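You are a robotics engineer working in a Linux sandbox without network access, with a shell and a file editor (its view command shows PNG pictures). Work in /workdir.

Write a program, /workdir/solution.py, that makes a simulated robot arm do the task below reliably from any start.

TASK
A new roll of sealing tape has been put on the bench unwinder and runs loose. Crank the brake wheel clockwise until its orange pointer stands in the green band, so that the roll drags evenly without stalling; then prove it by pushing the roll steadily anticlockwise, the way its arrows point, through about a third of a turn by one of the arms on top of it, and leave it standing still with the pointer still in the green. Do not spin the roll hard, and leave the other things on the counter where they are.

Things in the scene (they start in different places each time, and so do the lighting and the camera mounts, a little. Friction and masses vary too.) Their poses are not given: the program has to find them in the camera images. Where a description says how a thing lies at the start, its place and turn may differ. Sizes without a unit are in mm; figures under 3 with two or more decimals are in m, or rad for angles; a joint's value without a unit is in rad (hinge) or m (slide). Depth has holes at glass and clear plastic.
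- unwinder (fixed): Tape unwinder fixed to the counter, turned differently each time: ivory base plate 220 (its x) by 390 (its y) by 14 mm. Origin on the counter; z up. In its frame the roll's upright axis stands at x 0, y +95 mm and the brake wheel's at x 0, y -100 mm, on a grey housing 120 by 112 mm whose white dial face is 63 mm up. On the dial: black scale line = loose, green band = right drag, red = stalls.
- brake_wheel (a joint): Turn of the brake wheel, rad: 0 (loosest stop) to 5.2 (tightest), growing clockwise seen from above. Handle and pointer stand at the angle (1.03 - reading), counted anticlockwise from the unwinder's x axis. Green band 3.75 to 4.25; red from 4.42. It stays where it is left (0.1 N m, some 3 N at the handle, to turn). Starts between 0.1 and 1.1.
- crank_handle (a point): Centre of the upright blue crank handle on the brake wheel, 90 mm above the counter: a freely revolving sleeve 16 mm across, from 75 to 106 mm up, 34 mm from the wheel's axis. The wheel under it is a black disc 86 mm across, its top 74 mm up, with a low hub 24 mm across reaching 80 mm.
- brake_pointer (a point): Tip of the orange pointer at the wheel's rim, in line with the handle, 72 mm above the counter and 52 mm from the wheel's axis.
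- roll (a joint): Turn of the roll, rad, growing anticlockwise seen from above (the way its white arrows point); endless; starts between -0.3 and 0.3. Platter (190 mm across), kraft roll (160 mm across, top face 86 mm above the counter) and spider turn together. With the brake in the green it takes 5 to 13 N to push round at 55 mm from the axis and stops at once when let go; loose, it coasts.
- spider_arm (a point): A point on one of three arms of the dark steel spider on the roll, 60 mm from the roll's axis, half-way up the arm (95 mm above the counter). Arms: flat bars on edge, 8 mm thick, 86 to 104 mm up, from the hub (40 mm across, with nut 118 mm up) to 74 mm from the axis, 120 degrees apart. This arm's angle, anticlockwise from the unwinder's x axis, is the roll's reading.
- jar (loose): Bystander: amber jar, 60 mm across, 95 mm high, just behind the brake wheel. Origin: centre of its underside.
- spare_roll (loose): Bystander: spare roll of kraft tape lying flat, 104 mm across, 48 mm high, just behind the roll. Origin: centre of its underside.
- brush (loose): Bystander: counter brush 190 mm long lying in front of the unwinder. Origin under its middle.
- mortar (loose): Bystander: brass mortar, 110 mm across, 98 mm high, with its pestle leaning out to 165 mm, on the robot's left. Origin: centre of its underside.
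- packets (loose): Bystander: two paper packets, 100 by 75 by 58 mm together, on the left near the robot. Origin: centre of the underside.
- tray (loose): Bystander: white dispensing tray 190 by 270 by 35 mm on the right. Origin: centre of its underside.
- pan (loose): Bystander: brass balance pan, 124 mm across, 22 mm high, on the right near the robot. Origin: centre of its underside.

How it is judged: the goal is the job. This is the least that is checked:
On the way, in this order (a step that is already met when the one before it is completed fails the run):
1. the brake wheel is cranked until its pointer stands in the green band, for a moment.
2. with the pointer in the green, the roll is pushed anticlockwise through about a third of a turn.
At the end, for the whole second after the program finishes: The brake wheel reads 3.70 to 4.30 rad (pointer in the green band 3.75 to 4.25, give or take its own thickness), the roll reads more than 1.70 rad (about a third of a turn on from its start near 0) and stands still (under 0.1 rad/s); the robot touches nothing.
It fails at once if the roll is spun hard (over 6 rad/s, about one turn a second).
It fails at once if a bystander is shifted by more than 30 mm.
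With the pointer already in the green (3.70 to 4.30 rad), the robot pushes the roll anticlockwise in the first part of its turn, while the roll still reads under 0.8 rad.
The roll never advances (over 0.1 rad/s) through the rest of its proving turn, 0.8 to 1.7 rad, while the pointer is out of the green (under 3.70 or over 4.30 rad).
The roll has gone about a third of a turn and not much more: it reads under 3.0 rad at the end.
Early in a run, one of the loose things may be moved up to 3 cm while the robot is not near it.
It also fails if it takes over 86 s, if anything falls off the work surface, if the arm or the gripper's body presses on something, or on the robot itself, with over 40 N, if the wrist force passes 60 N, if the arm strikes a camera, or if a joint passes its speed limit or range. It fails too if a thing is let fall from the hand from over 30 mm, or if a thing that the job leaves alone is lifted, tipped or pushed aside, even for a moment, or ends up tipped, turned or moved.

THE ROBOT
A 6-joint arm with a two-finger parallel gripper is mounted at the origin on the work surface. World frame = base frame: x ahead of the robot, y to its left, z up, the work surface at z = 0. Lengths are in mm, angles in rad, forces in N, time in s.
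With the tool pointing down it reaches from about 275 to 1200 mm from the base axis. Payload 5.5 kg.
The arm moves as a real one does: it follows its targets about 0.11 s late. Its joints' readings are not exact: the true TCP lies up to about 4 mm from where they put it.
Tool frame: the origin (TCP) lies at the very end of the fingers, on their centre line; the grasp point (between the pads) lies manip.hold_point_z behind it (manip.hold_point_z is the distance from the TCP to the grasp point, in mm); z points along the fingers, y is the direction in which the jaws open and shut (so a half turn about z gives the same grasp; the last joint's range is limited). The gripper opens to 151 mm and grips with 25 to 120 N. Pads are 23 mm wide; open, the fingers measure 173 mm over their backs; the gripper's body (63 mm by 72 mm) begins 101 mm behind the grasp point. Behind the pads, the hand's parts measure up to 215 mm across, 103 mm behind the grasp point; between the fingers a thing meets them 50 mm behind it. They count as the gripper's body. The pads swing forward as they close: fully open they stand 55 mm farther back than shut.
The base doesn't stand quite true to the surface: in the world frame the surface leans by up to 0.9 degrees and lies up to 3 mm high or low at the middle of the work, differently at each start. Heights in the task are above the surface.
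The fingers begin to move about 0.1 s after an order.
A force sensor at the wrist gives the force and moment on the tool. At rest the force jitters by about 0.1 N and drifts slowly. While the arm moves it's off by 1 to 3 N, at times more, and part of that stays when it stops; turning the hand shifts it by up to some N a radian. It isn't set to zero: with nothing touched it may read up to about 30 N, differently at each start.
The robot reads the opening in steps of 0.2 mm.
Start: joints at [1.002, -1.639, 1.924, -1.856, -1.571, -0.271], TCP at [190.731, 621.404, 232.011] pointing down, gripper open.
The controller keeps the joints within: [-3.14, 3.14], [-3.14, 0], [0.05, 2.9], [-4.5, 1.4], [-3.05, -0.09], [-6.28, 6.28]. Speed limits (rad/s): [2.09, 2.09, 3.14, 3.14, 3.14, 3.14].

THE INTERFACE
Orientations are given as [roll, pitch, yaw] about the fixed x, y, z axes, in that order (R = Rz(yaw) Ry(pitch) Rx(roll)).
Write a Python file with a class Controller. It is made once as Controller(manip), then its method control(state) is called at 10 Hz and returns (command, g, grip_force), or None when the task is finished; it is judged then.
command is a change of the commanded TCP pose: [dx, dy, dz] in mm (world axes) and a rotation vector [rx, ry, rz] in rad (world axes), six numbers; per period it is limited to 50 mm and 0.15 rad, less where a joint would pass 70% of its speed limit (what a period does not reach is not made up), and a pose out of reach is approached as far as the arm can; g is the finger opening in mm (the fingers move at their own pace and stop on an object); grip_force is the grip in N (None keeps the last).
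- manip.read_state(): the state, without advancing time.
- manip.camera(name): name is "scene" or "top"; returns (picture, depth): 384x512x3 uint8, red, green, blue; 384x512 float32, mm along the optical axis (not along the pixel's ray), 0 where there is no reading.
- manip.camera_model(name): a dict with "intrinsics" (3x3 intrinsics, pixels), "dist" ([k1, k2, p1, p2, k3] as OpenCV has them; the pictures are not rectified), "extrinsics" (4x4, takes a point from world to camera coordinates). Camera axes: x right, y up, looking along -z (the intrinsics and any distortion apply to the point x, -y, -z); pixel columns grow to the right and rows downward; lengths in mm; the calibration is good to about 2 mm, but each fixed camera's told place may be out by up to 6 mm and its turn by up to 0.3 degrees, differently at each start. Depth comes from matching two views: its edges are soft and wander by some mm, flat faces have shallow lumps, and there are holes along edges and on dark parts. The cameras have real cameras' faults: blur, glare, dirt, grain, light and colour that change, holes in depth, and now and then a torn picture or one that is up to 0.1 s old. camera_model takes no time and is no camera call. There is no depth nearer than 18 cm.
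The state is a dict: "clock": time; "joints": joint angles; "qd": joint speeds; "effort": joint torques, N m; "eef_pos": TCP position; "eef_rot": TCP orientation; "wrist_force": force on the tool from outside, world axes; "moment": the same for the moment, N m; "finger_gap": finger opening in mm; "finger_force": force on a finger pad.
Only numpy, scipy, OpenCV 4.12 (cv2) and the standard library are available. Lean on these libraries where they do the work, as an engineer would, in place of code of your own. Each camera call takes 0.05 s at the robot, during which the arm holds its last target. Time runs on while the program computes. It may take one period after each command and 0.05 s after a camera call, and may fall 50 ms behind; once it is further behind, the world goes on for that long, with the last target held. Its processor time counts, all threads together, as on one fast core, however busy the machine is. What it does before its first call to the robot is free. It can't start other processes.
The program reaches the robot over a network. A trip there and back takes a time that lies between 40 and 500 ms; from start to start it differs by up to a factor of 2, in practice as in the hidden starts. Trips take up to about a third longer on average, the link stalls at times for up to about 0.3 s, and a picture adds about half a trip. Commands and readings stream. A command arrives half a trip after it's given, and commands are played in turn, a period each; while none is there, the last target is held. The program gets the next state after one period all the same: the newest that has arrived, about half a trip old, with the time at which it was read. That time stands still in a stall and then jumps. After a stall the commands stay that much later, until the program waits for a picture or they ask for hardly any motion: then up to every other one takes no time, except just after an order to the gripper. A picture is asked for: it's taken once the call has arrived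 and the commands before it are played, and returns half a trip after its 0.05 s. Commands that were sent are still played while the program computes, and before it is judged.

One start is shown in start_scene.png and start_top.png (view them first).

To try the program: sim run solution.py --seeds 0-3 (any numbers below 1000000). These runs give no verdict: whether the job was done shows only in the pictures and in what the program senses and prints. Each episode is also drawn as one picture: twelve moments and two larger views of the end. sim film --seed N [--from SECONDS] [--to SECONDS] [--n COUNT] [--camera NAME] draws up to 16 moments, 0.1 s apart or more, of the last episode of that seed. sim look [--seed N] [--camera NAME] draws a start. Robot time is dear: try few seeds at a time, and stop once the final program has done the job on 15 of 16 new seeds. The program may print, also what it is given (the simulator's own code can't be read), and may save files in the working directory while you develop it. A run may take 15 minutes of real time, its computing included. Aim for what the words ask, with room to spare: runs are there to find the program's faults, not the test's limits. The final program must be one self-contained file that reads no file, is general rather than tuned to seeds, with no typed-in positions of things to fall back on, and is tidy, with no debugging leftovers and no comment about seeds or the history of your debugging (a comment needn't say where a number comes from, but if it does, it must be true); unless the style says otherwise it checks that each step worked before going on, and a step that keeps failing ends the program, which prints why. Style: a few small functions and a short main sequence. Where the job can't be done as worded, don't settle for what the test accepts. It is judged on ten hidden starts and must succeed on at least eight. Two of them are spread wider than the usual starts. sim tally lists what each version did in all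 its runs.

View /workdir/start_scene.png

View /workdir/start_top.png

```bash
cd /workdir; ls -la; sim --help; sim run --help; sim look --help; sim film --help; nproc; python3 -c "import matplotlib; print('mpl')"
```

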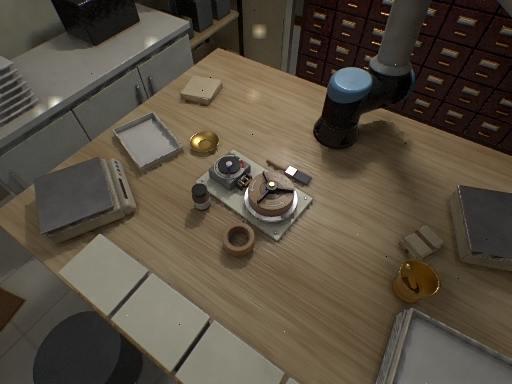

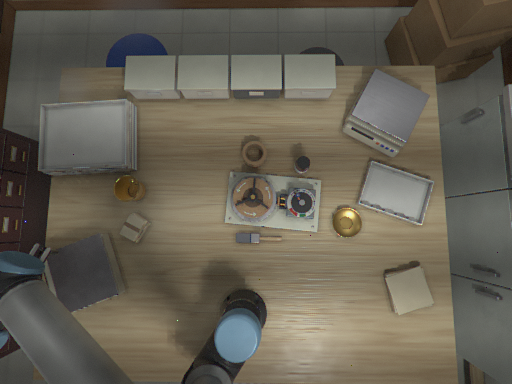

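```text
total 572
drwxr-xr-x  3 agent agent   4096 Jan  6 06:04 .
drwxr-xr-x 23 root  root    4096 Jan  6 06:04 ..
drwxr-xr-x  2 agent agent   4096 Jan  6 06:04 pics
-rw-r--r--  1 agent agent 294487 Jan  1  1970 start_scene.png
-rw-r--r--  1 agent agent 277692 Jan  1  1970 start_top.png
usage: sim [-h] {run,look,film,tally} ...

positional arguments:
  {run,look,film,tally}

options:
  -h, --help            show this help message and exit
usage: sim run [-h] [--seeds SEEDS] [--film] program

positional arguments:
  program

options:
  -h, --help     show this help message and exit
  --seeds SEEDS
  --film
usage: sim look [-h] [--seed SEED] [--camera CAMERA]

options:
  -h, --help       show this help message and exit
  --seed SEED
  --camera CAMERA
usage: sim film [-h] [--seed SEED] [--from START] [--to STOP] [--n N]
                [--camera CAMERA]

options:
  -h, --help       show this help message and exit
  --seed SEED
  --from START
  --to STOP
  --n N
  --camera CAMERA
4
Traceback (most recent call last):
  File "<string>", line 1, in <module>
    import matplotlib; print('mpl')
    ^^^^^^^^^^^^^^^^^
ModuleNotFoundError: No module named 'matplotlib'
```

```bash
cd /workdir; mkdir -p data; cat > cap.py <<'E'
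import numpy as np, pickle, time
class Controller:
    def __init__(s, m): s.m=m
    def control(s, st):
        m=s.m; d={'st':st,'hold':m.hold_point_z}
        for c in ('top','scene'):
            d[c]=[m.camera(c) for _ in range(5)]; d[c+'_m']=m.camera_model(c)
        print(st, m.hold_point_z, m.read_state()['clock'], d['top_m'], d['scene_m'], [a for a in dir(m) if a[0]!='_'])
        n='data/cap_%d.pkl'%(abs(d['top_m']['extrinsics'][0][3])*1000)
        print(n)
        pickle.dump(d,open(n,'wb'))
        return None
E
sim run cap.py --seeds 0-5; ls data pics; sim tally
```

```text
seed 0: ran (5.21 s)
  peaks (forces smoothed over 0.04 s; joint_speed as a share of its limit): {'wrist_N': 0.04, 'joint_speed': 0.0}
  printed:
    {'clock': 0.0, 'joints': array([ 1.00197656, -1.63871274,  1.9242445 , -1.85629093, -1.5707991 ,
           -0.27106078]), 'qd': array([ 0.00116614, -0.00082924, -0.00112196, -0.00111453, -0.00121891,
            0.00033722]), 'effort': array([ 5.61663382e-02, -4.09026762e+01, -4.70936938e+01, -4.54398240e+00,
           -1.30243935e-02,  1.27397268e-02]), 'eef_pos': array([190.72999438, 621.37465418, 231.98803979]), 'eef_rot': array([-3.14158538e+00,  3.65488394e-05,  1.27303734e+00]), 'wrist_force': array([ 2.32165672,  4.32677779, -7.23871232]), 'moment': array([ 0.10871426, -0.13864504, -0.04735952]), 'finger_force': 0.0, 'finger_gap': 150.809} 18.0 3.8 {'intrinsics': array([[292.944,   0.   , 257.092],
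           [  0.   , 292.984, 187.996],
           [  0.   ,   0.   ,   1.   ]]), 'dist': array([-0.03299,  0.0374 ,  0.00034, -0.00014, -0.01302]), 'extrinsics': array([[-7.31935897e-03, -9.99952317e-01, -6.46452406e-03,
            -7.80898895e+01],
           [ 9.88713353e-01, -8.20419816e-03,  1.49594772e-01,
            -5.16098259e+02],
           [-1.49640675e-01, -5.29662343e-03,  9.88726258e-01,
            -1.15072001e+03],
           [ 0.00000000e+00,  0.00000000e+00,  0.00000000e+00,
             1.00000000e+00]])} {'intrinsics': array([[305.4  ,   0.   , 250.172],
           [  0.   , 305.096, 190.58 ],
           [  0.   ,   0.   ,   1.   ]]), 'dist': array([0., 0., 0., 0., 0.]), 'extrinsics': array([[-5.72548918e-01,  8.19742130e-01,  1.45112734e-02,
             3.35529212e+02],
           [-6.82783284e-01, -4.86538736e-01,  5.45056919e-01,
             2.61748429e+02],
           [ 4.53866417e-01,  3.02163694e-01,  8.38273450e-01,
            -1.32007047e+03],
           [ 0.00000000e+00,  0.00000000e+00,  0.00000000e+00,
             1.00000000e+00]])} ['Unreachable', 'camera', 'camera_model', 'hold_point_z', 'read_state']
    data/cap_78089.pkl
seed 1: ran (5.93 s)
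  peaks (forces smoothed over 0.04 s; joint_speed as a share of its limit): {'wrist_N': 0.04, 'joint_speed': 0.0}
  printed:
    {'clock': 0.0, 'joints': array([ 1.00200504, -1.63868694,  1.92420501, -1.85631922, -1.5707912 ,
           -0.27098587]), 'qd': array([ 5.81246429e-05,  6.55328538e-04, -7.90379406e-04, -8.61906846e-04,
            3.21377236e-03,  1.21028682e-03]), 'effort': array([-6.44979300e-01, -3.97592010e+01, -4.72982144e+01, -4.58347058e+00,
            4.78452237e-03,  2.94556736e-02]), 'eef_pos': array([190.72836031, 621.4110764 , 232.00165391]), 'eef_rot': array([-3.14158900e+00, -6.02504505e-06,  1.27299091e+00]), 'wrist_force': array([ 0.6069084 , -4.22141498, -1.86920546]), 'moment': array([-0.04137359,  0.01824134, -0.04513086]), 'finger_force': 0.0, 'finger_gap': 150.809} 18.0 4.5 {'intrinsics': array([[292.944,   0.   , 257.092],
           [  0.   , 292.984, 187.996],
           [  0.   ,   0.   ,   1.   ]]), 'dist': array([-0.03299,  0.0374 ,  0.00034, -0.00014, -0.01302]), 'extrinsics': array([[-1.99847930e-02, -9.99796261e-01, -2.83644755e-03,
            -5.64766607e+01],
           [ 9.89034870e-01, -2.01847313e-02,  1.46296284e-01,
            -5.13356069e+02],
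           [-1.46323731e-01,  1.18355416e-04,  9.89236752e-01,
            -1.17260267e+03],
           [ 0.00000000e+00,  0.00000000e+00,  0.00000000e+00,
             1.00000000e+00]])} {'intrinsics': array([[305.4  ,   0.   , 250.172],
           [  0.   , 305.096, 190.58 ],
           [  0.   ,   0.   ,   1.   ]]), 'dist': array([0., 0., 0., 0., 0.]), 'extrinsics': array([[-5.32220916e-01,  8.46526721e-01,  1.15502573e-02,
             3.11204716e+02],
           [-6.97394323e-01, -4.46112964e-01,  5.60913880e-01,
             2.82598544e+02],
           [ 4.79981307e-01,  2.90475015e-01,  8.27793580e-01,
            -1.29403099e+03],
           [ 0.00000000e+00,  0.00000000e+00,  0.00000000e+00,
             1.00000000e+00]])} ['Unreachable', 'camera', 'camera_model', 'hold_point_z', 'read_state']
    data/cap_56476.pkl
seed 2: ran (4.78 s)
  peaks (forces smoothed over 0.04 s; joint_speed as a share of its limit): {'wrist_N': 0.04, 'joint_speed': 0.0}
  printed:
    {'clock': 0.0, 'joints': array([ 1.00204302, -1.63868584,  1.92422346, -1.85629383, -1.57082184,
           -0.27096311]), 'qd': array([-0.00062033, -0.00078658,  0.00084229,  0.00101681,  0.00075765,
           -0.00120301]), 'effort': array([ 2.26674289e-01, -4.12450780e+01, -4.70421639e+01, -4.53371748e+00,
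           -5.72832265e-03, -2.26968310e-02]), 'eef_pos': array([190.70407369, 621.39450457, 231.98559701]), 'eef_rot': array([3.14157881e+00, 4.54762589e-05, 1.27300613e+00]), 'wrist_force': array([-0.17479521, -1.52922294, -6.23776752]), 'moment': array([ 0.04928313,  0.08769074, -0.02199623]), 'finger_force': 0.0, 'finger_gap': 150.809} 18.0 3.3917 {'intrinsics': array([[292.944,   0.   , 257.092],
           [  0.   , 292.984, 187.996],
           [  0.   ,   0.   ,   1.   ]]), 'dist': array([-0.03299,  0.0374 ,  0.00034, -0.00014, -0.01302]), 'extrinsics': array([[ 1.44037127e-02, -9.99754826e-01,  1.68172584e-02,
            -8.91434414e+01],
           [ 9.87542400e-01,  1.68594257e-02,  1.56447332e-01,
            -5.16264287e+02],
           [-1.56692504e-01,  1.43543333e-02,  9.87543119e-01,
            -1.16959653e+03],
           [ 0.00000000e+00,  0.00000000e+00,  0.00000000e+00,
             1.00000000e+00]])} {'intrinsics': array([[305.4  ,   0.   , 250.172],
           [  0.   , 305.096, 190.58 ],
           [  0.   ,   0.   ,   1.   ]]), 'dist': array([0., 0., 0., 0., 0.]), 'extrinsics': array([[-5.68389200e-01,  8.22742859e-01, -5.28261830e-03,
             3.55476738e+02],
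           [-6.86276641e-01, -4.70550874e-01,  5.54622618e-01,
             2.73890642e+02],
           [ 4.53826057e-01,  3.18866843e-01,  8.32085240e-01,
            -1.31440464e+03],
           [ 0.00000000e+00,  0.00000000e+00,  0.00000000e+00,
             1.00000000e+00]])} ['Unreachable', 'camera', 'camera_model', 'hold_point_z', 'read_state']
    data/cap_89143.pkl
seed 3: ran (5.82 s)
  peaks (forces smoothed over 0.04 s; joint_speed as a share of its limit): {'wrist_N': 0.03, 'joint_speed': 0.0}
  printed:
    {'clock': 0.0, 'joints': array([ 1.00201556, -1.63869098,  1.92419513, -1.85629691, -1.57075307,
           -0.27100067]), 'qd': array([-0.00091461,  0.00088138,  0.00061708,  0.00050828, -0.00028803,
           -0.00092514]), 'effort': array([ 7.92067215e-01, -4.14131946e+01, -4.70228986e+01, -4.49365986e+00,
            5.13815065e-02, -4.53639756e-03]), 'eef_pos': array([190.70704791, 621.41827368, 232.00810459]), 'eef_rot': array([-3.14155002e+00, -8.14148135e-06,  1.27301623e+00]), 'wrist_force': array([2.07162369, 0.0596094 , 0.32616377]), 'moment': array([-0.00167408, -0.02699909, -0.01112797]), 'finger_force': 0.0, 'finger_gap': 150.809} 18.0 4.3667 {'intrinsics': array([[292.944,   0.   , 257.092],
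           [  0.   , 292.984, 187.996],
           [  0.   ,   0.   ,   1.   ]]), 'dist': array([-0.03299,  0.0374 ,  0.00034, -0.00014, -0.01302]), 'extrinsics': array([[ 2.33914617e-02, -9.99663269e-01, -1.12333492e-02,
            -6.66154762e+01],
           [ 9.90054318e-01,  2.16044674e-02,  1.39016885e-01,
            -4.92507008e+02],
           [-1.38727383e-01, -1.43734340e-02,  9.90226296e-01,
            -1.17808514e+03],
           [ 0.00000000e+00,  0.00000000e+00,  0.00000000e+00,
             1.00000000e+00]])} {'intrinsics': array([[305.4  ,   0.   , 250.172],
           [  0.   , 305.096, 190.58 ],
           [  0.   ,   0.   ,   1.   ]]), 'dist': array([0., 0., 0., 0., 0.]), 'extrinsics': array([[-5.59278300e-01,  8.28918057e-01, -1.01310754e-02,
             3.50671725e+02],
           [-6.99365514e-01, -4.65236056e-01,  5.42626289e-01,
             2.81810782e+02],
           [ 4.45079387e-01,  3.10564433e-01,  8.39913134e-01,
            -1.30532411e+03],
           [ 0.00000000e+00,  0.00000000e+00,  0.00000000e+00,
             1.00000000e+00]])} ['Unreachable', 'camera', 'camera_model', 'hold_point_z', 'read_state']
    data/cap_66615.pkl
seed 4: ran (4.66 s)
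  peaks (forces smoothed over 0.04 s; joint_speed as a share of its limit): {'wrist_N': 0.04, 'joint_speed': 0.0}
  printed:
    {'clock': 0.0, 'joints': array([ 1.00201159, -1.63868575,  1.92421534, -1.85627436, -1.57078516,
           -0.27100257]), 'qd': array([-6.25268929e-05,  5.61984680e-04, -6.88610201e-04, -9.60271077e-04,
           -1.00792072e-03,  4.70057960e-04]), 'effort': array([-4.81546768e-01, -3.98431577e+01, -4.73179722e+01, -4.57518376e+00,
           -4.31222627e-02, -1.72462814e-02]), 'eef_pos': array([190.70950685, 621.3936882 , 231.98862109]), 'eef_rot': array([-3.14156809e+00,  4.66904563e-05,  1.27301416e+00]), 'wrist_force': array([-5.23285297, -0.49946841, -1.54733458]), 'moment': array([ 0.0024155 ,  0.16349803, -0.05112523]), 'finger_force': 0.0, 'finger_gap': 150.809} 18.0 3.2583 {'intrinsics': array([[292.944,   0.   , 257.092],
           [  0.   , 292.984, 187.996],
           [  0.   ,   0.   ,   1.   ]]), 'dist': array([-0.03299,  0.0374 ,  0.00034, -0.00014, -0.01302]), 'extrinsics': array([[ 1.17693298e-02, -9.99867205e-01, -1.12718395e-02,
            -6.74339128e+01],
           [ 9.88337939e-01,  9.92060327e-03,  1.51952955e-01,
            -5.15575626e+02],
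           [-1.51820953e-01, -1.29287711e-02,  9.88323452e-01,
            -1.17699945e+03],
           [ 0.00000000e+00,  0.00000000e+00,  0.00000000e+00,
             1.00000000e+00]])} {'intrinsics': array([[305.4  ,   0.   , 250.172],
           [  0.   , 305.096, 190.58 ],
           [  0.   ,   0.   ,   1.   ]]), 'dist': array([0., 0., 0., 0., 0.]), 'extrinsics': array([[-5.39608767e-01,  8.41914900e-01, -1.29579649e-03,
             3.04035596e+02],
           [-6.86614646e-01, -4.39180402e-01,  5.79379757e-01,
             2.60829564e+02],
           [ 4.87219362e-01,  3.13528109e-01,  8.15056696e-01,
            -1.33603252e+03],
           [ 0.00000000e+00,  0.00000000e+00,  0.00000000e+00,
             1.00000000e+00]])} ['Unreachable', 'camera', 'camera_model', 'hold_point_z', 'read_state']
    data/cap_67433.pkl
seed 5: ran (4.64 s)
  peaks (forces smoothed over 0.04 s; joint_speed as a share of its limit): {'wrist_N': 0.03, 'joint_speed': 0.0}
  printed:
    {'clock': 0.0, 'joints': array([ 1.00201774, -1.63871567,  1.92420799, -1.85634012, -1.5707798 ,
           -0.27103818]), 'qd': array([ 0.00061285,  0.00213613, -0.00076349, -0.00190188,  0.00105033,
           -0.00046345]), 'effort': array([ 8.59708442e-02, -4.13722976e+01, -4.70707924e+01, -4.50489219e+00,
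           -5.48013176e-02,  1.47296762e-02]), 'eef_pos': array([190.71943983, 621.42035312, 232.02016572]), 'eef_rot': array([-3.14159051e+00, -5.40197864e-05,  1.27305592e+00]), 'wrist_force': array([ 0.93376351, -5.06865482, -1.0114503 ]), 'moment': array([-0.3058106 , -0.0990479 ,  0.20740129]), 'finger_force': 0.0, 'finger_gap': 150.809} 18.0 3.25 {'intrinsics': array([[292.944,   0.   , 257.092],
           [  0.   , 292.984, 187.996],
           [  0.   ,   0.   ,   1.   ]]), 'dist': array([-0.03299,  0.0374 ,  0.00034, -0.00014, -0.01302]), 'extrinsics': array([[-1.60967470e-02, -9.99862628e-01,  3.95226305e-03,
            -7.11438703e+01],
           [ 9.89263007e-01, -1.53516126e-02,  1.45337646e-01,
            -5.05315973e+02],
           [-1.45257007e-01,  6.24929094e-03,  9.89374221e-01,
            -1.16184424e+03],
           [ 0.00000000e+00,  0.00000000e+00,  0.00000000e+00,
             1.00000000e+00]])} {'intrinsics': array([[305.4  ,   0.   , 250.172],
           [  0.   , 305.096, 190.58 ],
           [  0.   ,   0.   ,   1.   ]]), 'dist': array([0., 0., 0., 0., 0.]), 'extrinsics': array([[-5.90135480e-01,  8.06959148e-01,  2.36018989e-02,
             3.64391849e+02],
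           [-6.69595665e-01, -5.05593556e-01,  5.44074262e-01,
             2.59584642e+02],
           [ 4.50978670e-01,  3.05273796e-01,  8.38705042e-01,
            -1.30258910e+03],
           [ 0.00000000e+00,  0.00000000e+00,  0.00000000e+00,
             1.00000000e+00]])} ['Unreachable', 'camera', 'camera_model', 'hold_point_z', 'read_state']
    data/cap_71143.pkl
6 run
data:
cap_56476.pkl
cap_66615.pkl
cap_67433.pkl
cap_71143.pkl
cap_78089.pkl
cap_89143.pkl

pics:
version 1, cap.py: 6 runs, on seeds 0-5; peak wrist force 0 N, highest fall 0 mm, largest shift of a thing to be left alone 0 mm
The program as it stands hasn't run.
```

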